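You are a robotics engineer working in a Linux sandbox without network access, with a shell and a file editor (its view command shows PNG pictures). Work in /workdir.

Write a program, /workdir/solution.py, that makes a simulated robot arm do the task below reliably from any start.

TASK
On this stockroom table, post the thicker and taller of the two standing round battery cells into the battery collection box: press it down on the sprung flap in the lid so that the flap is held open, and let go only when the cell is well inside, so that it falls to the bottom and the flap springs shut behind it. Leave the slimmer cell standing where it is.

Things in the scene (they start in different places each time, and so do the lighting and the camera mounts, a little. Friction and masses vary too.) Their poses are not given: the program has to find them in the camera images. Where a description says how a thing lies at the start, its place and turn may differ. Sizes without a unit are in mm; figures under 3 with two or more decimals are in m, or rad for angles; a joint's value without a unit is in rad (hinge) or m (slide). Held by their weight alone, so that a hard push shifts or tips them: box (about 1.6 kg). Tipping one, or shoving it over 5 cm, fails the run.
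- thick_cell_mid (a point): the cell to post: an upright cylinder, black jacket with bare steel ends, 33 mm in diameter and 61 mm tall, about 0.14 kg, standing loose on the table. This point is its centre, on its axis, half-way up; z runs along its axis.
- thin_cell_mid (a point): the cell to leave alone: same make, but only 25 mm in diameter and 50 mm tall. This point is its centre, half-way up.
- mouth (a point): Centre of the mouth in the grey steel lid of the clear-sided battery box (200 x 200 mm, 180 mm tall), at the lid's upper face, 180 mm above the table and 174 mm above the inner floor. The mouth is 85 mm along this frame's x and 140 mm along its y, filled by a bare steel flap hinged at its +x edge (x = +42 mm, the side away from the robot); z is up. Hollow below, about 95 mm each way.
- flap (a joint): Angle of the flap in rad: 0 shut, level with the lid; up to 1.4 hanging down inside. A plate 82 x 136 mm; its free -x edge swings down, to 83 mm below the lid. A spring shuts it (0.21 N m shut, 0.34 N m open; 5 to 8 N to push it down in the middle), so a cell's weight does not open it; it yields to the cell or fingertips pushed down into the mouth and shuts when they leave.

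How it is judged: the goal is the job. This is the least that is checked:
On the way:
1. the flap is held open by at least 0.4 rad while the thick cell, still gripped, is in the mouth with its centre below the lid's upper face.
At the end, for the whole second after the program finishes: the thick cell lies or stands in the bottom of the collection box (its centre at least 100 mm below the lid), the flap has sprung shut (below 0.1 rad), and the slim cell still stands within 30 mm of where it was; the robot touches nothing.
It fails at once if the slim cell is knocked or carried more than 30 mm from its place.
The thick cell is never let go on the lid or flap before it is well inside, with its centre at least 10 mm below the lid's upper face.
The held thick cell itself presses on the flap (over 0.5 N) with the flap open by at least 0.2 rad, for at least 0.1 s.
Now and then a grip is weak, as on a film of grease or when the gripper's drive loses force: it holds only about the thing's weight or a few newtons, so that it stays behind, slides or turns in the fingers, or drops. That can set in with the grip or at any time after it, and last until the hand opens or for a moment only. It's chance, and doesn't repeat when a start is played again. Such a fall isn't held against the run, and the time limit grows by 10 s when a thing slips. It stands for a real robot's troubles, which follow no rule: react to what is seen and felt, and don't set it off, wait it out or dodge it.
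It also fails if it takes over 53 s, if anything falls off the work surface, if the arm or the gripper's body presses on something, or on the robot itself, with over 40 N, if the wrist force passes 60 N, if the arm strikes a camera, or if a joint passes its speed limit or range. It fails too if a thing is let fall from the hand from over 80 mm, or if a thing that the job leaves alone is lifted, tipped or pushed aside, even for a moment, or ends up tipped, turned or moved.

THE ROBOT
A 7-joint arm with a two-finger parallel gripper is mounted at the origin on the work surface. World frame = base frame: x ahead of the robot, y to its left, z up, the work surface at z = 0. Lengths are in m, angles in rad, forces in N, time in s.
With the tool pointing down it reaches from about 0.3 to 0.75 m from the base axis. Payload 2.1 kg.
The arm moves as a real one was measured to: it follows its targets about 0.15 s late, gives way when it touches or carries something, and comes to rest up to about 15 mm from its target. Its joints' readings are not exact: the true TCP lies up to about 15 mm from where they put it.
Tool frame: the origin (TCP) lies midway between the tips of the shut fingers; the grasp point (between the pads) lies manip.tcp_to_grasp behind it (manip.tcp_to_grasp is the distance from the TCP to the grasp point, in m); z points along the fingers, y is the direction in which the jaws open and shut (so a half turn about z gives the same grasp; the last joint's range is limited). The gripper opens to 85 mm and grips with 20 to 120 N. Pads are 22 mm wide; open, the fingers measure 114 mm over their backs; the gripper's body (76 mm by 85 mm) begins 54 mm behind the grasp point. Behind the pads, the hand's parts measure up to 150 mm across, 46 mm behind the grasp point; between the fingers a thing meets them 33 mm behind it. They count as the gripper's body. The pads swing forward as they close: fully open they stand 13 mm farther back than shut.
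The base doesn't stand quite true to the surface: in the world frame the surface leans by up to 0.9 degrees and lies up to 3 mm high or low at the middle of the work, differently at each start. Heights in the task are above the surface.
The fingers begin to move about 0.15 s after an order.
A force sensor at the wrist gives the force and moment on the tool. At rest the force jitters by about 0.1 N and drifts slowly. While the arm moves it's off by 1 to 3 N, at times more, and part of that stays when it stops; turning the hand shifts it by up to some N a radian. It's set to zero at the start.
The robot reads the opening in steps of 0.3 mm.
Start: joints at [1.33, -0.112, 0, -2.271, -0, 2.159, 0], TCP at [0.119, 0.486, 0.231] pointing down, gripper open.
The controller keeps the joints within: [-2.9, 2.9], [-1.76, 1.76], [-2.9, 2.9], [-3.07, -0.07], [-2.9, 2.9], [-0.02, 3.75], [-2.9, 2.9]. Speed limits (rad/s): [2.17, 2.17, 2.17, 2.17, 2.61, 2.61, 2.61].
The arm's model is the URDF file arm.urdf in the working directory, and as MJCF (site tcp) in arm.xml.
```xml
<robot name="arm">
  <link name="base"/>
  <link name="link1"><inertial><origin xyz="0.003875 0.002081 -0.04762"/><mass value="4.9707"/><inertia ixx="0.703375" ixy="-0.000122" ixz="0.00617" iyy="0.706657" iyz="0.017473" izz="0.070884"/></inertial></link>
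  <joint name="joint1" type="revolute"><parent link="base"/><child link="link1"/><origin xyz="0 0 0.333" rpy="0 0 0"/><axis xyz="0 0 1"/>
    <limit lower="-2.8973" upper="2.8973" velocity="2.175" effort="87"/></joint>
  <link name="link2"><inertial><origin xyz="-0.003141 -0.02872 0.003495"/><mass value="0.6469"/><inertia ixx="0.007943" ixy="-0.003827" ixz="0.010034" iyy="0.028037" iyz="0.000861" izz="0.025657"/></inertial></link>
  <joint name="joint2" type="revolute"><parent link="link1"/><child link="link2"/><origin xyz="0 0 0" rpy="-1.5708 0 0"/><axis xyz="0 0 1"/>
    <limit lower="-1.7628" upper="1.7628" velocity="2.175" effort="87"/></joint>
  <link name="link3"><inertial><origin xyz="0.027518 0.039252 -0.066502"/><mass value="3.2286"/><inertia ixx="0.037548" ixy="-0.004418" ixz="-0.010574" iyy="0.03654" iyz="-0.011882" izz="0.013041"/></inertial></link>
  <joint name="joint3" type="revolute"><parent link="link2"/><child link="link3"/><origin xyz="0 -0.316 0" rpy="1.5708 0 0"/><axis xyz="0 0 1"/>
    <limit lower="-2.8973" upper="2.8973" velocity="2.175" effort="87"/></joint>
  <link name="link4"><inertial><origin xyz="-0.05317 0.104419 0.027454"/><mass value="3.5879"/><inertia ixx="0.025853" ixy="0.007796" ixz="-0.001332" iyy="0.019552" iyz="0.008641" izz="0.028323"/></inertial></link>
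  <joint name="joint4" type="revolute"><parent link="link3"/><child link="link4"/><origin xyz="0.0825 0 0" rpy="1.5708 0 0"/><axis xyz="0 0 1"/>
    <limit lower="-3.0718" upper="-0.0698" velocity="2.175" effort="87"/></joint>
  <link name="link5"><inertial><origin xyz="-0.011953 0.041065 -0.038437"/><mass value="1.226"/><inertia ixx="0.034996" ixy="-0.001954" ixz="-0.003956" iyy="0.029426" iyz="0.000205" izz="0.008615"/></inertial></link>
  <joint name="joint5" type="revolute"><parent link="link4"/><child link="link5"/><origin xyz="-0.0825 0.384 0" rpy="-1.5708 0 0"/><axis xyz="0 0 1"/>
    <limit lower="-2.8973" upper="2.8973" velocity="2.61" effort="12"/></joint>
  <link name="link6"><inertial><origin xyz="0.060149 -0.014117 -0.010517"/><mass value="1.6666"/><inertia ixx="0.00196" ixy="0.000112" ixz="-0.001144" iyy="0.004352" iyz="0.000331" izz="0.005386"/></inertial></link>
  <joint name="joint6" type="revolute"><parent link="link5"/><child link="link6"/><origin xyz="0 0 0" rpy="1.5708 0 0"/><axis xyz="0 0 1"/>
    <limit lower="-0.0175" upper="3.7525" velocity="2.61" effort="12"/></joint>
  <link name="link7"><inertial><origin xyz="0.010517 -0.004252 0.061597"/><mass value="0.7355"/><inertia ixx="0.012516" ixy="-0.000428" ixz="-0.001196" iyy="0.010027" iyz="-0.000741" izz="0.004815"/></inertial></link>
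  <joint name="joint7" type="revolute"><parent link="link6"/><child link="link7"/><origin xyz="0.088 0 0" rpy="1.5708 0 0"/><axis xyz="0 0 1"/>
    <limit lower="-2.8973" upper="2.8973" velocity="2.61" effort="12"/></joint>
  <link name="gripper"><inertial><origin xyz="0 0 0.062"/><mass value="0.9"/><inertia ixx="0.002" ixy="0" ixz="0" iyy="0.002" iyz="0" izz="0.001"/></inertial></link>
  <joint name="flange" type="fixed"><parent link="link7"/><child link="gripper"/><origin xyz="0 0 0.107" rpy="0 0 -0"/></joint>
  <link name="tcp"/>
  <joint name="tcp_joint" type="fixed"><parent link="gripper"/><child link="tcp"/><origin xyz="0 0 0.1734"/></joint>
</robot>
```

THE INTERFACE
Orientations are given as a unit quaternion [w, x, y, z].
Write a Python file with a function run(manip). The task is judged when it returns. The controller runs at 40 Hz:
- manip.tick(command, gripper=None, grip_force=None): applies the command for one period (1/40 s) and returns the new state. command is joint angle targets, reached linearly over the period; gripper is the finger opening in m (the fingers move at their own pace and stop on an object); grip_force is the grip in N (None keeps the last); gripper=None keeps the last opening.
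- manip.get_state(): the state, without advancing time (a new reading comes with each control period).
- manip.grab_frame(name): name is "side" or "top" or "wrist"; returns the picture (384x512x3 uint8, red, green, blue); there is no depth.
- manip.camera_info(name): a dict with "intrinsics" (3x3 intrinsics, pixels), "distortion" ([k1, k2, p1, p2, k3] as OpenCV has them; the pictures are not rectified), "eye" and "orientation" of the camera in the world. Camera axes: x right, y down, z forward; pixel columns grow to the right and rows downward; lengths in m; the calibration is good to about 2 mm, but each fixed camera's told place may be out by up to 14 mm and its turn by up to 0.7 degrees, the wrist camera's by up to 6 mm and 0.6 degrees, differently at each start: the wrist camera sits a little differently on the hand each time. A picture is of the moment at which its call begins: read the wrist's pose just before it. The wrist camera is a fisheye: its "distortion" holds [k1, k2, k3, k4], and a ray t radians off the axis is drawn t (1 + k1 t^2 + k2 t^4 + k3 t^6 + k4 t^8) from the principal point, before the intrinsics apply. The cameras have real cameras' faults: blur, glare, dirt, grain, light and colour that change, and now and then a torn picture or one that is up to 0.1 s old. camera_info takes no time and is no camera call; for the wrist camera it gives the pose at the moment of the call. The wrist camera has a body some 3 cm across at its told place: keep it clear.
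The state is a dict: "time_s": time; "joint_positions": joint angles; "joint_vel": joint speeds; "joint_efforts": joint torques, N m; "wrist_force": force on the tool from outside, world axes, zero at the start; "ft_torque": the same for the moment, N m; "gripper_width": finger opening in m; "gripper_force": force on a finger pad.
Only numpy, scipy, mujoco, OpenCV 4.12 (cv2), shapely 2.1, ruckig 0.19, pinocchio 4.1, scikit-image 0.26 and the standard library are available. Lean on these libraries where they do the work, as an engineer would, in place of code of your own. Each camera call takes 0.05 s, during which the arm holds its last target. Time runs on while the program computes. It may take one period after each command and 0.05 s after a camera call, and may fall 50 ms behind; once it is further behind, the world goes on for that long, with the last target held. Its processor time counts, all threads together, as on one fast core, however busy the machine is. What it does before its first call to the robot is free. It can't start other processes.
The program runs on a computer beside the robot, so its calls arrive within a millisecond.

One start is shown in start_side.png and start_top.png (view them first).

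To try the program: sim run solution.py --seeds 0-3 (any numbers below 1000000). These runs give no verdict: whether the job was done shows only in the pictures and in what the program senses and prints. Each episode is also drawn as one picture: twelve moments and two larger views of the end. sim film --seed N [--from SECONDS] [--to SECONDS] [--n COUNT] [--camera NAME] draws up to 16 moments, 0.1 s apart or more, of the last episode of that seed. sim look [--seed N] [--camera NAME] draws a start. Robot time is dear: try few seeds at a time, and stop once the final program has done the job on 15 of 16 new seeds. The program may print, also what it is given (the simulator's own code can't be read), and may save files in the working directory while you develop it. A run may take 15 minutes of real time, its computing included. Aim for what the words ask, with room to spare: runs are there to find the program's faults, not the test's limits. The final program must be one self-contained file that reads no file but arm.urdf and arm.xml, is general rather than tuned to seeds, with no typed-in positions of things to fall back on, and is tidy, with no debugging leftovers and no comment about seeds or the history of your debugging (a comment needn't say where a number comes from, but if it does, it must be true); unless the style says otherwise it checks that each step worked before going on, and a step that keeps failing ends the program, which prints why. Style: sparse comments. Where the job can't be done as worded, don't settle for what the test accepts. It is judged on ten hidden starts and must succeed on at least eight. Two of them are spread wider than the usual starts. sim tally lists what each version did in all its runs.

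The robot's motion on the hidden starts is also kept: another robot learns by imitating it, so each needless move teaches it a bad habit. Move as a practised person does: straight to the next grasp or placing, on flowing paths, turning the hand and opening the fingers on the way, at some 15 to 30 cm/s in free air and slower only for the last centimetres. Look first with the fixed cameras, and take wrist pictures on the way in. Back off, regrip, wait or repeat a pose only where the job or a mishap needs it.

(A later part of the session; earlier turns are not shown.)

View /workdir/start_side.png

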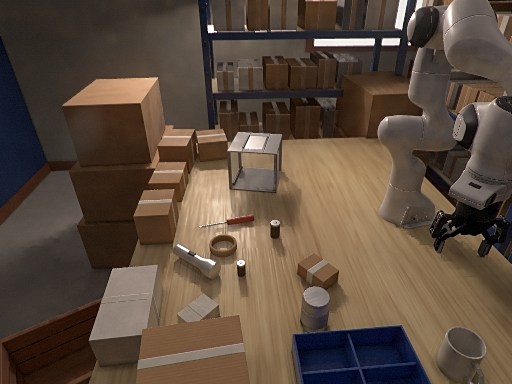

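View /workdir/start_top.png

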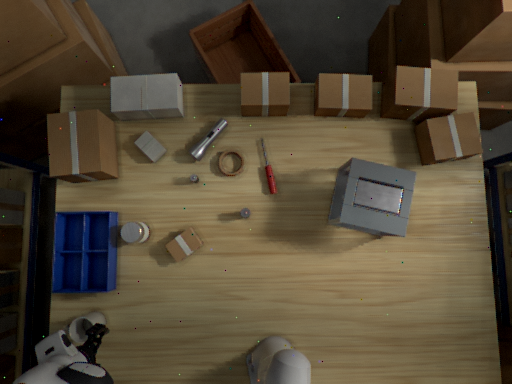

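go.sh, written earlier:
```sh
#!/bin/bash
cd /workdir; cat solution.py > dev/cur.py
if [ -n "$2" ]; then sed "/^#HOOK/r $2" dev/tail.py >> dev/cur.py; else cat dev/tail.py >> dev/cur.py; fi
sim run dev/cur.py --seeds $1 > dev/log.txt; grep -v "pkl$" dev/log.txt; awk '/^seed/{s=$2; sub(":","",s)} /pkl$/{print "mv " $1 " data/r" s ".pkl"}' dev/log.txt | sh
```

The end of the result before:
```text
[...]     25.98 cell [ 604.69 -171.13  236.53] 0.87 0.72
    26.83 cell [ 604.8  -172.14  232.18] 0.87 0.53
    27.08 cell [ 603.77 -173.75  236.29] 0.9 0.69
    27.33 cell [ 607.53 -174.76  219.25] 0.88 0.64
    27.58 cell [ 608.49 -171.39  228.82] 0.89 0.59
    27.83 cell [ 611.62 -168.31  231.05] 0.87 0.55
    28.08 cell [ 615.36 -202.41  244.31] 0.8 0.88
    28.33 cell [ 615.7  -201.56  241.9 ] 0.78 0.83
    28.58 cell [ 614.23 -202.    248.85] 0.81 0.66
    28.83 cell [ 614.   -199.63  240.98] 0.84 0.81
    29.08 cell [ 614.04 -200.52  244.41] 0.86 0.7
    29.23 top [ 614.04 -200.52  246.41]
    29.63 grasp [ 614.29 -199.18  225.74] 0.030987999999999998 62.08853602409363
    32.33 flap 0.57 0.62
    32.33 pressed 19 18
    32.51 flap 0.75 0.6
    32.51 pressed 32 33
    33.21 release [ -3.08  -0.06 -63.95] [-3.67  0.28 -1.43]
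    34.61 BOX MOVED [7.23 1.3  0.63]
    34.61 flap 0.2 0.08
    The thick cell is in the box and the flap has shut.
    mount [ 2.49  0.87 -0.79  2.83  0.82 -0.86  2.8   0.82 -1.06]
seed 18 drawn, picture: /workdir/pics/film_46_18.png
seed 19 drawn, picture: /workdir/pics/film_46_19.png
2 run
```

```bash
cd /workdir; python3 dev/show.py 19 25 29.7 8 | cut -c1-150
```

View /workdir/pics/m_f.png

```text
25.16 [536.8 -93.3 353.9] v284 err [ 3.1 -6.1 -0.5] tilt [ 0.5 -0.7] trim [-1.2  1.8  1.1] F [ 1.2 -0.7 -0.1] M [-0.3  7.9 -0.2] w66.0 0
25.36 [ 568.6 -139.4  349.1] v280 err [ 2.1 -6.9 -3. ] tilt [ 0.2 -0.8] trim [-0.6  2.7  1.9] F [-0.5  0.  -0.3] M [-0.2  8.9 -0.9] w66.0 0
25.56 [ 599.5 -184.4  342.5] v252 err [ 0.6 -7.3 -4.8] tilt [-0.3 -0.9] trim [0.6 4.1 3.2] F [ 0.2 -2.1  1.4] M [-14.   13.   -0.5] w66.0 0
25.76 [ 608.3 -191.3  318.9] v114 err [ 2.  -3.8 -3. ] tilt [-1.5  0.2] trim [0.3 8.  4.1] F [ 1.  -2.1 -1.4] M [-9.4  2.7 -0.4] w66.0 0
26.01 [ 609.6 -182.5  317.8] v 35 err [3.2 5.  0.4] tilt [-1.6  0.5] trim [-1.3  7.   5.9] F [0.6 0.2 0.2] M [-6.   3.8 -0.4] w66.0 0
26.21 [ 608.1 -183.3  323.6] v 33 err [1.8 4.2 5. ] tilt [-1.1  0.3] trim [-2.9  4.2  4.3] F [ 0.6 -0.2 -0.8] M [-4.   4.4 -0.3] w66.0 0
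26.41 [ 607.2 -186.3  331.7] v 50 err [0.9 0.9 1.8] tilt [-0.4  0.1] trim [-3.7  2.5  2.8] F [-0.3 -0.3 -0.6] M [-7.2  6.8 -0. ] w66.0 0
26.61 [ 606.6 -186.7  342.2] v 52 err [ 0.4 -0.3  0.4] tilt [ 0.4 -0.1] trim [-4.2  2.4  2.3] F [-0.3 -0.5  0.3] M [-5.4  8.9 -0.9] w66.0 0
26.86 [ 602.8 -180.6  355.7] v 80 err [-3.   2.1 -0.5] tilt [ 0.6 -0.1] trim [-3.6  2.5  2.5] F [-0.3 -0.2 -0.2] M [-15.9  17.2  -5.8] w66.0 0
27.11 [ 602.4 -168.5  355.1] v 74 err [-2.5  3.9  3.7] tilt [ 0.4 -0. ] trim [-2.4  0.9  1.5] F [0.7 0.3 0.2] M [ 1.6 11.3 -5.3] w66.0 0
27.36 [ 600.4 -175.1  336.1] v 84 err [-3.4 -1.9 -1.4] tilt [-0.2  0.1] trim [-0.3 -0.6  0.3] F [-0.7  1.7  0.1] M [-18.4   9.4  -6.6] w66.0 0
27.61 [ 603.3 -176.7  322.4] v 45 err [-0.5 -3.  -2.4] tilt [-0.3  0.1] trim [1.1 1.4 1.4] F [ 0.1 -1.8 -1. ] M [-13.8   2.   -3. ] w66.0 0
27.86 [ 604.1 -174.2  311.6] v 58 err [ 0.3 -0.5 -0.5] tilt [-0.2  0.1] trim [1.2 2.6 2.2] F [-0.4 -0.4  1.6] M [-9.4  0.4 -3. ] w66.0 0
28.11 [ 603.6 -173.8  296. ] v 65 err [-0.2 -0.  -1.2] tilt [-0.1  0.1] trim [1.1 2.7 2.3] F [-0.2 -0.8  0.2] M [-9.5 -0.6  1.2] w66.0 0
28.36 [ 607.3 -177.2  280.1] v105 err [ 0.1  0.2 -2.1] tilt [0.  0.1] trim [1.2 2.7 2.8] F [0.4 0.5 0.3] M [ 9.8  2.4 -0.1] w66.0 0
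28.61 [ 613.3 -201.7  265.6] v 85 err [-2.1 -2.6 -5.2] tilt [-0.1  0.1] trim [2.5 2.1 4.6] F [ 0.9 -1.  -0.5] M [-22.9  -4.4   0.2] w66.0 0
28.86 [ 616.8 -202.4  258.2] v 72 err [ 1.4 -0.4  3.2] tilt [0.2 0. ] trim [3.3 4.1 5.9] F [0.2 0.8 2.2] M [-7.6 -2.9 -0.6] w66.0 0
29.11 [ 616.3 -199.2  237.1] v 83 err [2.  2.3 0.7] tilt [-0.1  0.1] trim [2.1 3.3 4.3] F [0.8 0.  0. ] M [-5.  -2.2  0.5] w66.0 0
29.31 [ 614.5 -198.7  225.6] v 19 err [ 0.5  2.2 -1. ] tilt [-0.3  0.2] trim [1.2 1.8 4.4] F [-0.6  1.1 -1.2] M [-4.1 12.  -0.3] w66.0 0
29.51 [ 614.4 -198.7  225.6] v  1 err [ 0.4  1.8 -0.8] tilt [-0.3  0.2] trim [1.  0.6 4.9] F [ 0.4  0.3 -0.6] M [-8.7 -4.7 -0.2] w49.3 0
```

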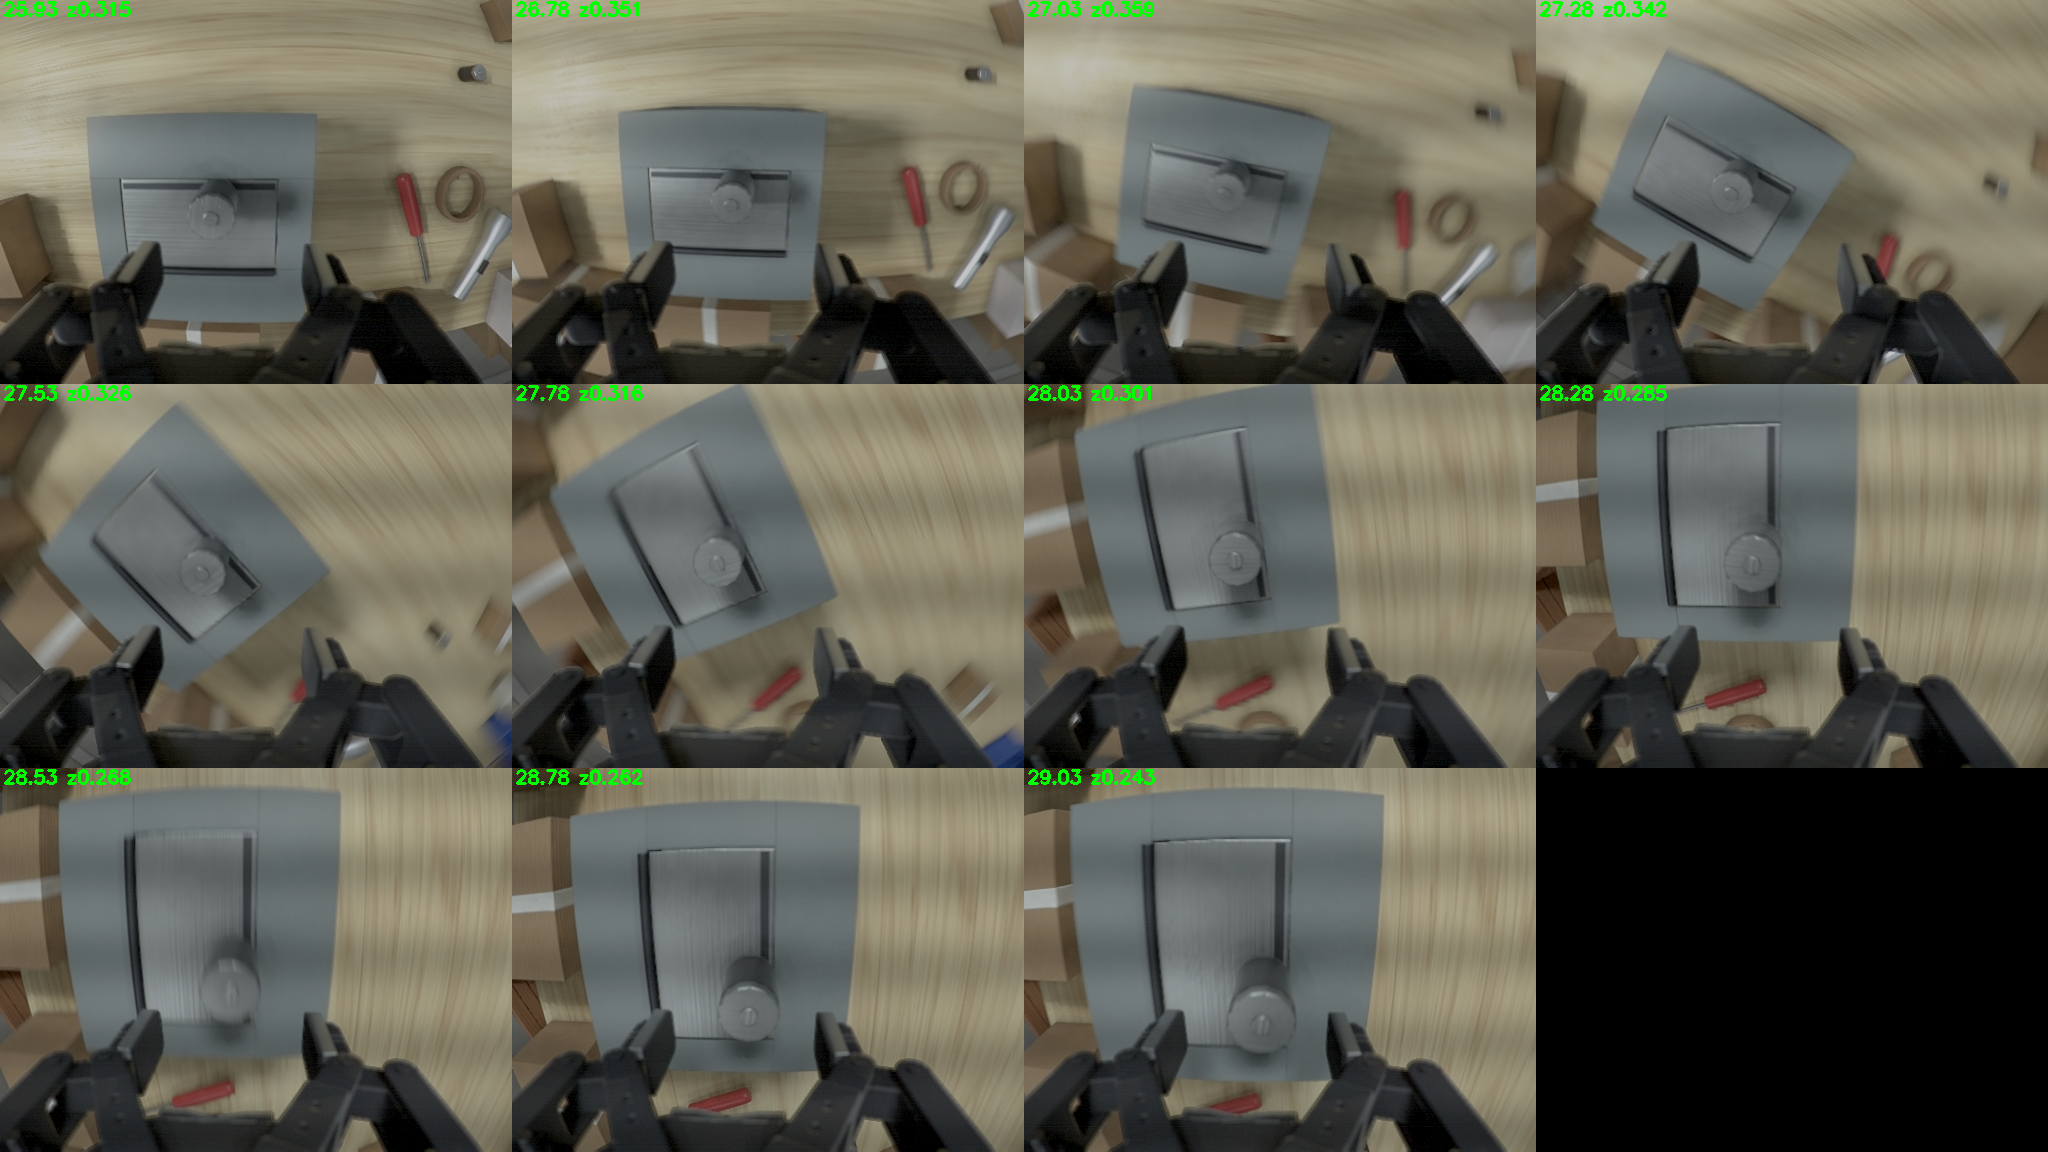

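```bash
cd /workdir && cp solution.py dev/solution_log.py && cat -n solution.py | sed -n 1,480p
```

```bash
cd /workdir && cat -n solution.py | sed -n 481,1000p
```

```bash
cd /workdir && cat dev/go.sh dev/tail.py dev/h_drop.py dev/h_lid.py dev/end.py; sim tally; ls; ls dev data
```

```text
     1	"""Post the thick battery cell through the sprung flap of the collection box."""
     2	from collections import deque, namedtuple
     3	
     4	import cv2
     5	import mujoco
     6	import numpy as np
     7	from ruckig import InputParameter, OutputParameter, Ruckig, Synchronization
     8	from scipy.interpolate import BSpline
     9	from scipy.spatial.transform import Rotation
    10	
    11	cv2.setNumThreads(1)
    12	
    13	DT = 1 / 40
    14	LAG = 0.14
    15	CRUISE = 0.28
    16	UP = np.array([0.0, 0.0, 1.0])
    17	LEVEL = np.eye(3)
    18	
    19	RADIUS, HEIGHT = THICK = 0.0165, 0.061
    20	SLIM = 0.0125, 0.050
    21	NUB = 0.002
    22	LID_Z, LID_HALF = 0.180, 0.100
    23	MOUTH_HALF = 0.0425, 0.070
    24	HINGE_X, FLAP_LENGTH, FLAP_HALF = 0.042, 0.082, 0.068
    25	PAD_HALF = 0.011
    26	
    27	APPROACH_WIDTH = 0.066
    28	RELEASE_WIDTH = 0.046
    29	GRIP_FORCE = 90
    30	BITE = 0.020            # length of the cell between the pads
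    31	POST_DEPTH = 0.062      # fingertips below the lid: a short fall, with the gripper's body still outside
    32	POST_X = -0.003
    33	# The pads stick to the flap, so they leave along its arc: pulled straight up, they would shove the box.
    34	WAY_OUT = np.array([[-0.021, 0, -0.047], [-0.025, 0, -0.020], [-0.025, 0, 0.050]])
    35	TILT = np.pi / 4        # a lying cell is gripped at -TILT and stood up at +TILT
    36	OVER_CLUTTER = 0.22
    37	OVER_BOX = 0.30
    38	ATTEMPTS = 5
    39	UPRIGHT, SLANTED, CROSSWISE = range(3)      # how the cell sits in the hand
    40	
    41	# Where the cell may be: its foot, its place in the top picture's plan, and its heading if it lies.
    42	Lead = namedtuple("Lead", "foot spot heading", defaults=[None])
    43	
    44	
    45	class Failure(Exception):
    46	    """The job cannot go on."""
    47	
    48	
    49	class Mishap(Exception):
    50	    """A step went wrong and may be tried again."""
    51	
    52	
    53	def unit(v):
    54	    return v / np.linalg.norm(v, axis=-1, keepdims=True)
    55	
    56	
    57	def turn(rotvec):
    58	    return cv2.Rodrigues(np.asarray(rotvec, float))[0]
    59	
    60	
    61	def rotvec(R):
    62	    return Rotation.from_matrix(R).as_rotvec()
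    63	
    64	
    65	def rot_z(angle):
    66	    return turn(angle * UP)
    67	
    68	
    69	def hand(yaw, pitch=0.0):
    70	    """The tool pointing down, with its x axis at yaw, then pitched about the line of the jaws."""
    71	    return rot_z(yaw) @ np.diag([1.0, -1.0, -1.0]) @ turn([0, pitch, 0])
    72	
    73	
    74	def at_height(point, z):
    75	    return np.array([point[0], point[1], z])
    76	
    77	
    78	def apart(a, b):
    79	    return np.linalg.norm(a[..., :2] - b[..., :2], axis=-1)
    80	
    81	
    82	def grid(reach, step):
    83	    x, y = np.meshgrid(*2 * [np.arange(-reach, reach + 1e-9, step)])
    84	    return np.stack([x.ravel(), y.ravel(), np.zeros(x.size)], -1)
    85	
    86	
    87	# A shape is a pair (points, tangents), wound so that its normals in the picture point outward.
    88	
    89	def polyline(corners, step):
    90	    corners = np.asarray(corners, float)
    91	    points, tangents = [], []
    92	    for a, b in zip(corners[:-1], corners[1:]):
    93	        n = max(int(np.linalg.norm(b - a) / step), 1)
    94	        points.append(a + np.outer((np.arange(n) + 0.5) / n, b - a))
    95	        tangents.append(np.tile(unit(b - a), (n, 1)))
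    96	    return np.array([np.vstack(points), np.vstack(tangents)])
    97	
    98	
    99	def rectangle(hx, hy, step):
   100	    return polyline([[hx, -hy, 0], [hx, hy, 0], [-hx, hy, 0], [-hx, -hy, 0], [hx, -hy, 0]], step)
   101	
   102	
   103	def arc(radius, angles):
   104	    ring = np.stack([np.cos(angles), np.sin(angles), 0 * angles], -1)
   105	    return np.array([radius * ring, np.cross(UP, ring)])
   106	
   107	
   108	def disc(radius):
   109	    return arc(radius, np.linspace(0, 2 * np.pi, 40, endpoint=False))
   110	
   111	
   112	def placed(shape, R, position):
   113	    return np.array([shape[0] @ R.T + position, shape[1] @ R.T])
   114	
   115	
   116	def jacket_outline(eye, foot):
   117	    """Outline of the standing thick cell's black jacket as seen from eye."""
   118	    r, h = THICK
   119	    rim = arc(r, np.linspace(-1.25, 1.25, 8))
   120	    shape = np.hstack([rim, placed(rim, LEVEL, h * UP) * [[[1]], [[-1]]],
   121	                       polyline([[0, r, 0.05 * h], [0, r, 0.9 * h]], h / 10),
   122	                       polyline([[0, -r, 0.9 * h], [0, -r, 0.05 * h]], h / 10)])
   123	    return placed(shape, rot_z(np.arctan2(eye[1] - foot[1], eye[0] - foot[0])), foot)
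   124	
   125	
   126	def pad_outline(width):
   127	    """The pads' edges that the wrist camera sees against the background, in the tool frame."""
   128	    y, z = width / 2, -0.013 * (width / 0.085) ** 2.7
   129	    corners = np.array([[-PAD_HALF, y + 0.006, z], [-PAD_HALF, y, z], [PAD_HALF, y, z], [PAD_HALF, y, z - 0.016]])
   130	    return np.hstack([polyline(corners[::-1], 0.0015), polyline(corners * [1, -1, 1], 0.0015)])
   131	
   132	
   133	def any_edge(step):
   134	    return np.hypot(step[..., 0], step[..., 1])
   135	
   136	
   137	def darker_inside(step):
   138	    return step[..., 0]
   139	
   140	
   141	def greyer_inside(step):
   142	    return 0.3 * np.abs(step[..., 0]) - step[..., 1]
   143	
   144	
   145	def surroundings(feature, size):
   146	    """The median of a feature around each place."""
   147	    return cv2.medianBlur(np.clip(64 * (feature + 2), 0, 255).astype(np.uint8), size).astype(np.float32) / 64 - 2
   148	
   149	
   150	class View:
   151	    """A calibrated picture, kept as two features: log brightness and greyness (blue against red)."""
   152	
   153	    def __init__(self, image, info, fisheye=False):
   154	        self.K = np.asarray(info["intrinsics"], float)
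   155	        self.distortion = np.asarray(info["distortion"], float)
   156	        self.eye = np.array(info["eye"], float)
   157	        self.R = Rotation.from_quat(np.roll(info["orientation"], -1)).as_matrix()
   158	        self.fisheye = fisheye
   159	        log = cv2.log(cv2.GaussianBlur(image.astype(np.float32), (0, 0), 0.7) + 12)
   160	        self.features = cv2.transform(log, np.float32([[1 / 3, 1 / 3, 1 / 3], [-1.5, 0, 1.5]]))
   161	
   162	    def project(self, points):
   163	        x, y, z = np.moveaxis((points - self.eye) @ self.R, -1, 0)
   164	        k = self.distortion
   165	        if self.fisheye:
   166	            r = np.hypot(x, y) + 1e-12
   167	            t = np.arctan2(r, z)
   168	            s = t * np.polyval([k[3], k[2], k[1], k[0], 1], t * t) / r
   169	            x, y = x * s, y * s
   170	        else:
   171	            x, y = x / z, y / z
   172	            r2 = x * x + y * y
   173	            s = np.polyval([k[4], k[1], k[0], 1], np.minimum(r2, 1.5))
   174	            x, y = (x * s + 2 * k[2] * x * y + k[3] * (r2 + 2 * x * x),
   175	                    y * s + 2 * k[3] * x * y + k[2] * (r2 + 2 * y * y))
   176	        return np.stack([self.K[0, 0] * x + self.K[0, 2], self.K[1, 1] * y + self.K[1, 2]], -1)
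   177	
   178	    def sample(self, pixels):
   179	        return cv2.remap(self.features, pixels.astype(np.float32), None, cv2.INTER_LINEAR,
   180	                         borderMode=cv2.BORDER_REPLICATE)
   181	
   182	    def edges(self, shape):
   183	        pixels = self.project(shape[0])
   184	        along = unit(self.project(shape[0] + 1e-4 * shape[1]) - pixels)
   185	        return pixels, along[:, ::-1] * [-1, 1]
   186	
   187	    def sweep(self, shape, shifts, gap, strength, contrast=0.3):
   188	        """The shift that best lays a shape on the picture's edges, and its score, at most 1."""
   189	        pixels, normal = self.edges(shape)
   190	        middle = shape[0].mean(0)
   191	        pixels = pixels + (self.project(middle + shifts) - self.project(middle))[:, None]
   192	        step = self.sample(pixels + gap * normal) - self.sample(pixels - gap * normal)
   193	        score = np.tanh(strength(step) / contrast).mean(1)
   194	        return shifts[score.argmax()], float(score.max())
   195	
   196	    def fit(self, model, start, spread, strength, reaches):
   197	        """Parameters that lay model's shape on nearby edges, and the share of its points that agree."""
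   198	        x, spread = np.array(start, float), np.asarray(spread, float)
   199	        for reach in reaches:
   200	            pixels, normal = self.edges(model(x))
   201	            found, clear = self._nearest_edges(pixels, normal, reach, strength)
   202	            J = np.stack([((self.project(model(x + d)[0]) - pixels) * normal).sum(1) / 1e-4
   203	                          for d in 1e-4 * np.eye(len(x))], 1)
   204	            miss = found
   205	            for scale in np.geomspace(reach, 0.7, 5):
   206	                weighted = J.T * (clear / (1 + (miss / scale) ** 2) ** 2)
   207	                dx = np.linalg.solve(weighted @ J + np.diag(spread ** -2),
   208	                                     weighted @ found + (start - x) / spread ** 2)
   209	                miss = found - J @ dx
   210	            x += dx
   211	        return x, float(np.mean(clear * (np.abs(miss) < 1.2)))
   212	
   213	    def _nearest_edges(self, pixels, normal, reach, strength):
   214	        offsets = np.arange(-reach - 1, reach + 1.01, 0.25)
   215	        profile = self.sample(pixels[:, None] + offsets[:, None] * normal[:, None])
   216	        light = np.exp(profile[..., 0])
   217	        profile[..., 0] = light / light.mean(1, keepdims=True)
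   218	        response = strength(profile[:, 8:] - profile[:, :-8])
   219	        offsets = offsets[4:-4]
   220	        peak = (response * (1 - 0.4 * (offsets / reach) ** 2)).argmax(1)
   221	        height = response[np.arange(len(peak)), peak]
   222	        mass = (np.abs(offsets - offsets[peak, None]) <= 1) * np.maximum(response - 0.6 * height[:, None], 0) + 1e-9
   223	        inside = ((pixels > 2) & (pixels < np.array(self.features.shape[1::-1]) - 3)).all(1)
   224	        return mass @ offsets / mass.sum(1), np.clip(height / 0.1, 0, 1) * inside
   225	
   226	
   227	class Plan:
   228	    """The top picture laid out on a horizontal plane over the arm's reach."""
   229	    STEP = 0.004
   230	    CORNER = np.array([0.05, -0.68])
   231	
   232	    def __init__(self, top, z):
   233	        self.z = z
   234	        i, j = np.mgrid[:218, :341]
   235	        self.points = np.dstack([np.dstack([i, j]) * self.STEP + self.CORNER, np.full(i.shape, z)])
   236	        self.features = top.sample(top.project(self.points))
   237	        radius = apart(self.points, 0 * UP)
   238	        self.reachable = (radius > 0.27) & (radius < 0.79)
   239	        grey = cv2.GaussianBlur(self.features[..., 1], (0, 0), 1.2)
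   240	        self.tint = grey - surroundings(grey, 121)
   241	
   242	    def erase(self, spot):
   243	        """Paint bare wood over the cell that stood at this spot."""
   244	        distance = apart(self.points, spot)
   245	        self.features[distance < 0.028] = np.median(self.features[distance < 0.06], 0)
   246	        self.tint[distance < 0.028] = 0
   247	
   248	    def clutter(self, points):
   249	        """How little the plan looks like bare wood at these points, 0 to 1."""
   250	        ij = np.rint((points[..., :2] - self.CORNER) / self.STEP).astype(int)
   251	        ij = np.clip(ij, 0, np.array(self.tint.shape) - 1)
   252	        return np.clip((np.abs(self.tint[ij[..., 0], ij[..., 1]]) - 0.12) / 0.15, 0, 1)
   253	
   254	    def peaks(self, score, count):
   255	        score = np.where(self.reachable, score, -1).astype(np.float32)
   256	        top = self.reachable & (score == cv2.dilate(score, np.ones((9, 9))))
   257	        order = np.argsort(-score[top])[:count]
   258	        return list(zip(self.points[top][order], score[top][order]))
   259	
   260	
   261	def find_box(top):
   262	    """Centre and yaw of the mouth: a grey square with a rectangle in it."""
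   263	    plan = Plan(top, LID_Z)
   264	    gx, gy = (cv2.Sobel(plan.features, -1, *order) / 8 for order in ((0, 1), (1, 0)))
   265	    energy = (gx * gx + gy * gy).sum(-1) + 0.03 ** 2
   266	    field = np.dstack([(gx * gx - gy * gy).sum(-1) / energy, 2 * (gx * gy).sum(-1) / energy])
   267	    field = cv2.GaussianBlur(field, (0, 0), 0.8)
   268	    grey = cv2.blur(np.clip(plan.tint / 0.3, -1, 1) * (plan.features[..., 1] < 0.8), (37, 37))
   269	    points, tangents = np.hstack([rectangle(LID_HALF, LID_HALF, plan.STEP), rectangle(*MOUTH_HALF, plan.STEP)])
   270	    best = -1, None, None
   271	    for yaw in np.radians(np.arange(-60, 61, 5)):
   272	        i, j = np.rint((points @ rot_z(yaw).T)[:, :2] / plan.STEP).astype(int).T + 37
   273	        template = np.zeros((75, 75), np.float32)
   274	        template[i, j] = (np.abs(tangents[:, 1]) - np.abs(tangents[:, 0])) / len(points)
   275	        aligned = field @ np.float32([np.cos(2 * yaw), np.sin(2 * yaw)])
   276	        score = cv2.filter2D(aligned, -1, template, borderType=cv2.BORDER_CONSTANT) + 0.25 * grey
   277	        centre, value = plan.peaks(score, 1)[0]
   278	        if value > best[0]:
   279	            best = value, centre, yaw
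   280	    if best[0] < 0.4:
   281	        raise Failure("the box is not in the top picture")
   282	    return best[1:]
   283	
   284	
   285	def find_thick_cell(top, plan, side):
   286	    """The likeliest places of the thick cell: a grey disc of its size from above, a black jacket from the side."""
   287	    smooth = cv2.GaussianBlur(plan.features, (0, 0), 1.1)
   288	    steps = [smooth - np.roll(smooth, (round(6 * np.cos(a)), round(6 * np.sin(a))), (0, 1))
   289	             for a in np.arange(8) * np.pi / 4]
   290	    spots = np.sort(np.dstack([s[..., 1] + 0.2 * np.abs(s[..., 0]) for s in steps]), -1)[..., :3].mean(-1)
   291	    ranked = []
   292	    for spot, contrast in plan.peaks(spots, 20):
   293	        thick, slim = (top.sweep(placed(disc(r), LEVEL, at_height(spot, h)), grid(0.008, 0.001), 1, greyer_inside, 0.25)[1]
   294	                       for r, h in (THICK, SLIM))
   295	        foot = at_height(spot, 0)
   296	        shift, jacket = side.sweep(jacket_outline(side.eye, foot), grid(0.046, 0.002), 1.2, darker_inside, 0.5)
   297	        ranked.append((jacket + 2 * thick - slim + 0.6 * min(contrast, 0.5), Lead(foot + shift / 2, spot)))
   298	    ranked.sort(key=lambda entry: -entry[0])
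   299	    log('rank',np.array([r[0] for r in ranked[:3]]))
   300	    return [lead for _, lead in ranked[:3]]
   301	
   302	
   303	def find_newcomer(before, after, hand_spot):
   304	    """The place in the plan where something dark or grey has appeared, away from the hand."""
   305	    change = after.features - before.features
   306	    darker, greyer = surroundings(change[..., 0], 41) - change[..., 0], change[..., 1] - surroundings(change[..., 1], 41)
   307	    novelty = cv2.GaussianBlur(0.7 * np.maximum(darker, 0) + np.maximum(greyer, 0), (0, 0), 3)
   308	    spot, value = after.peaks(novelty * (apart(after.points, hand_spot) > 0.22), 1)[0]
   309	    log('fallen',after.peaks(novelty * (apart(after.points, hand_spot) > 0.22), 3))
   310	    return spot if value > 0.17 else None
   311	
   312	
   313	def see_standing_cell(view, near, reach):
   314	    """Centre of the thick cell's top, if it is in view; its size tells it from the slim one."""
   315	    face, strength = disc(RADIUS), greyer_inside if near[2] < LID_Z else any_edge
   316	    shift, score = view.sweep(placed(face, LEVEL, near), grid(reach, 0.002), 3, strength, 0.3 if near[2] < LID_Z else 0.12)
   317	    top, agree = view.fit(lambda x: placed(face, LEVEL, x), near + shift, [0.01, 0.01, 0.1], strength, (5, 3, 2))
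   318	    log('cell',top*1000,round(score,2),round(agree,2))
   319	    if score > 0.25 and agree > 0.65 and abs(top[2] - near[2]) < 0.028:
   320	        return top + NUB * UP
   321	
   322	
   323	def see_lying_cell(view, near, reach, turns=range(-15, 16, 5)):
   324	    """Centre and heading of a lying cell."""
   325	    jacket = rectangle(HEIGHT / 2 - 0.0045, RADIUS - 0.0005, 0.004)
   326	    tries = [view.sweep(placed(jacket, rot_z(heading), near[:3]), grid(reach, 0.0025), 4, darker_inside) + (heading,)
   327	             for heading in near[3] + np.radians(turns)]
   328	    shift, score, heading = max(tries, key=lambda entry: entry[1])
   329	    log('lying',(near[:3]+shift)*1000,round(heading,2),round(score,2))
   330	    if score > 0.65:
   331	        return np.r_[near[:3] + shift, heading]
   332	
   333	
   334	def see_mouth(view, near, reach):
   335	    """Centre and yaw of the mouth, from the part of the lid's rim that the hand does not hide."""
   336	    rim = polyline(np.array([[0.2, 1, 0], [-1, 1, 0], [-1, -1, 0], [0.2, -1, 0]]) * LID_HALF, 0.006)
   337	    tries = [view.sweep(placed(rim, rot_z(near[3] + a), near[:3]), grid(reach, 0.003), 6, greyer_inside) + (a,)
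   338	             for a in (-0.06, 0, 0.06)]
   339	    shift, score, a = max(tries, key=lambda entry: entry[1])
   340	    x, agree = view.fit(lambda x: placed(rim, turn([x[4], x[5], 0]) @ rot_z(x[3]), x[:3]),
   341	                        np.r_[near + [*shift, a], 0, 0], [0.01, 0.01, 0.02, 0.1, 0.01, 0.01], any_edge, (14, 6, 3))
   342	    log('lid',x*1000,round(score,2),round(agree,2))
   343	    if agree > 0.6 and abs(x[2] - LID_Z) < 0.03:
   344	        return x[:4]
   345	
   346	
   347	def see_flap_angle(view, mouth):
   348	    """The flap's angle, from its side edges against the table showing past them; 0 if none shows."""
   349	    edge = np.array([[-FLAP_LENGTH + 0.008, FLAP_HALF, 0], [-0.055, FLAP_HALF, 0]])
   350	    sides = np.hstack([polyline(edge[::-1], 0.002), polyline(edge * [1, -1, 1], 0.002)])
   351	    angles = np.arange(0.2, 1.0, 0.025)
   352	    scores = [view.sweep(placed(placed(sides, turn([0, -a, 0]), [HINGE_X, 0, 0]), rot_z(mouth[3]), mouth[:3]),
   353	                         grid(0.001, 0.001), 2.5, lambda step: -step[..., 1])[1] for a in angles]
   354	    log('flap',round(angles[np.argmax(scores)],2),round(max(scores),2))
   355	    return angles[np.argmax(scores)] if max(scores) > 0.33 else 0.0
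   356	
   357	
   358	class Track:
   359	    """The running estimate of a pose from the last few wrist pictures."""
   360	
   361	    def __init__(self, name, guess, finder):
   362	        self.name, self.pose, self.finder = name, np.array(guess), finder
   363	        self.seen, self.misses, self.sure = [], 0, False
   364	
   365	    def update(self, view):
   366	        found = self.finder(view, self.pose, 0.015 if self.sure else 0.045)
   367	        if found is not None:
   368	            self.sure |= any(apart(found, earlier) < 0.008 for earlier in self.seen[-2:])
   369	            self.seen.append(found)
   370	            if len(self.seen) > 2:
   371	                self.pose = np.median(self.seen[-3:], 0)
   372	            else:
   373	                self.pose = np.r_[found[:2], self.pose[2], found[3:]]
   374	        elif not self.sure or len(self.seen) < 3:
   375	            self.misses += 1
   376	            if self.misses > 6:
   377	                raise Mishap(f"{self.name} is not where it was expected")
   378	
   379	
   380	class Arm:
   381	    """Leads the tool along smooth paths that can be paced and nudged while under way."""
   382	    # Target offsets that make up for friction (rad) and for uneven lag (s), fitted to recorded moves.
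   383	    FRICTION = np.diag([0.007, 0.010, 0.006, 0.009, 0.012, 0.023, 0.020])
   384	    FRICTION[[1, 3, 3, 5], [3, 1, 5, 3]] = 0.005, 0.008, -0.009, -0.006
   385	    DRAG = np.diag([0, 0, 0, 0.006, 0, 0, 0.02])
   386	    DRAG[[1, 3], [3, 1]] = 0.03
   387	    JOINT_SPEED = np.array([1.4, 1.4, 1.4, 1.4, 1.7, 1.7, 1.7])
   388	
   389	    def __init__(self, manip, model):
   390	        self.manip, self.model, self.data = manip, model, mujoco.MjData(model)
   391	        self.state = manip.get_state()
   392	        self.q = np.array(self.state["joint_positions"])
   393	        self.target, self.q_rate, self.pace = self.q, np.zeros(7), CRUISE
   394	        self.tcp, self.R = self.forward(self.q)
   395	        self.aim, self.angles = self.tcp, np.array([np.arctan2(self.R[1, 0], self.R[0, 0]), 0.0])
   396	        self.clock = self.time
   397	        self.aims = deque([(self.clock, self.aim, self.R)], maxlen=12)
   398	        self.forces = deque([np.zeros(3)], maxlen=4)
   399	        self.trim = np.zeros(6)
   400	        self.width = self.grip = None
   401	        # Axes: distance along the path, then the nudge in x, y, z and yaw.
   402	        self.otg, self.now, self.next = Ruckig(5, DT), InputParameter(5), OutputParameter(5)
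   403	        self.now.synchronization = Synchronization.No
   404	        self.now.max_acceleration = [0.9, 0.6, 0.6, 0.6, 4.0]
   405	        self.now.max_jerk = [7.0, 7.0, 7.0, 7.0, 40.0]
   406	        self.travel([self.aim])
   407	
   408	    @property
   409	    def time(self):
   410	        return self.state["time_s"]
   411	
   412	    @property
   413	    def force(self):
   414	        return np.mean(self.forces, 0)
   415	
   416	    @property
   417	    def opening(self):
   418	        return self.state["gripper_width"]
   419	
   420	    @property
   421	    def remaining(self):
   422	        return self.distance[-1] - self.now.current_position[0]
   423	
   424	    @property
   425	    def arrived(self):
   426	        return self.remaining < 3e-4 and np.abs(self.nudge - self.now.current_position[1:]).max() < 1e-3
   427	
   428	    def forward(self, q):
   429	        self.data.qpos[:] = q
   430	        mujoco.mj_kinematics(self.model, self.data)
   431	        return self.data.site_xpos[0].copy(), self.data.site_xmat[0].reshape(3, 3).copy()
   432	
   433	    def inverse(self, position, R, q, iterations=3):
   434	        """Joint angles for a pose, near q and with the elbow kept up."""
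   435	        J = np.zeros((7, 7))
   436	        J[6, 2] = 0.1
   437	        low, high = self.model.jnt_range.T
   438	        for _ in range(iterations):
   439	            p, now = self.forward(q)
   440	            mujoco.mj_comPos(self.model, self.data)
   441	            mujoco.mj_jacSite(self.model, self.data, J[:3], J[3:6], 0)
   442	            error = np.r_[position - p, rotvec(R @ now.T), -0.1 * q[2]]
   443	            q = np.clip(q + np.linalg.solve(J.T @ J + 2e-4 * np.eye(7), J.T @ error), low + 0.08, high - 0.08)
   444	        return q
   445	
   446	    def reaches(self, position, yaw, pitch):
   447	        """Whether the arm gets to a pose from above without straightening its elbow or its wrist."""
   448	        start, q = np.r_[at_height(self.aim, OVER_CLUTTER), self.angles], self.q
   449	        above = np.r_[at_height(position, max(position[2] + 0.12, OVER_CLUTTER)), yaw, pitch]
   450	        for pose in np.vstack([np.linspace(start, above, 12), np.linspace(above, np.r_[position, yaw, pitch], 4)]):
   451	            q = self.inverse(pose[:3], hand(*pose[3:]), q)
   452	            if np.linalg.norm(self.forward(q)[0] - pose[:3]) > 0.004 or q[3] > -0.7 or q[5] > 2.95 and pitch:
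   453	                return False
   454	        return np.abs(self.model.jnt_range - q[:, None]).min() > 0.15
   455	
   456	    def travel(self, corners, angles=None, turning=(0.0, 1.0)):
   457	        """Set out along a rounded polyline, turning the hand to (yaw, pitch) over the given part of it."""
   458	        points = np.array([self.aim, *corners])
   459	        degree = min(2, len(points) - 1)
   460	        knots = np.r_[[0] * degree, np.linspace(0, 1, len(points) - degree + 1), [1] * degree]
   461	        self.path = BSpline(knots, points, degree)(np.linspace(0, 1, 400))
   462	        self.distance = np.r_[0, np.cumsum(np.linalg.norm(np.diff(self.path, axis=0), axis=1) + 1e-9)]
   463	        self.start_angles, self.turning = self.angles, turning
   464	        self.swing = np.zeros(2) if angles is None else angles - self.angles
   465	        span = self.distance[-1] * (turning[1] - turning[0])
   466	        self.turning_speed = np.clip(span / (np.linalg.norm(self.swing * [1, 2]) + 1e-6), 0.01, CRUISE)
   467	        self.deadline = self.clock + 5 + self.distance[-1] / 0.1 + span / self.turning_speed
   468	        self.now.current_position = self.now.current_velocity = self.now.current_acceleration = [0.0] * 5
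   469	        self.nudge = np.zeros(4)
   470	        self.speed, self.short, self.wanted_short = CRUISE, 0.0, 0.0
   471	
   472	    def hold_short(self, distance):
   473	        """Stop this far from the path's end, or as soon as can be if that is too late."""
   474	        speed = self.now.current_velocity[0]
   475	        if distance != self.wanted_short:
   476	            self.wanted_short = distance
   477	            self.short = max(min(distance, self.remaining - speed * (0.6 * speed + 0.08)), 0)
   478	
   479	    def step(self, lead=0):
   480	        time = self.manip.get_state()["time_s"]
```

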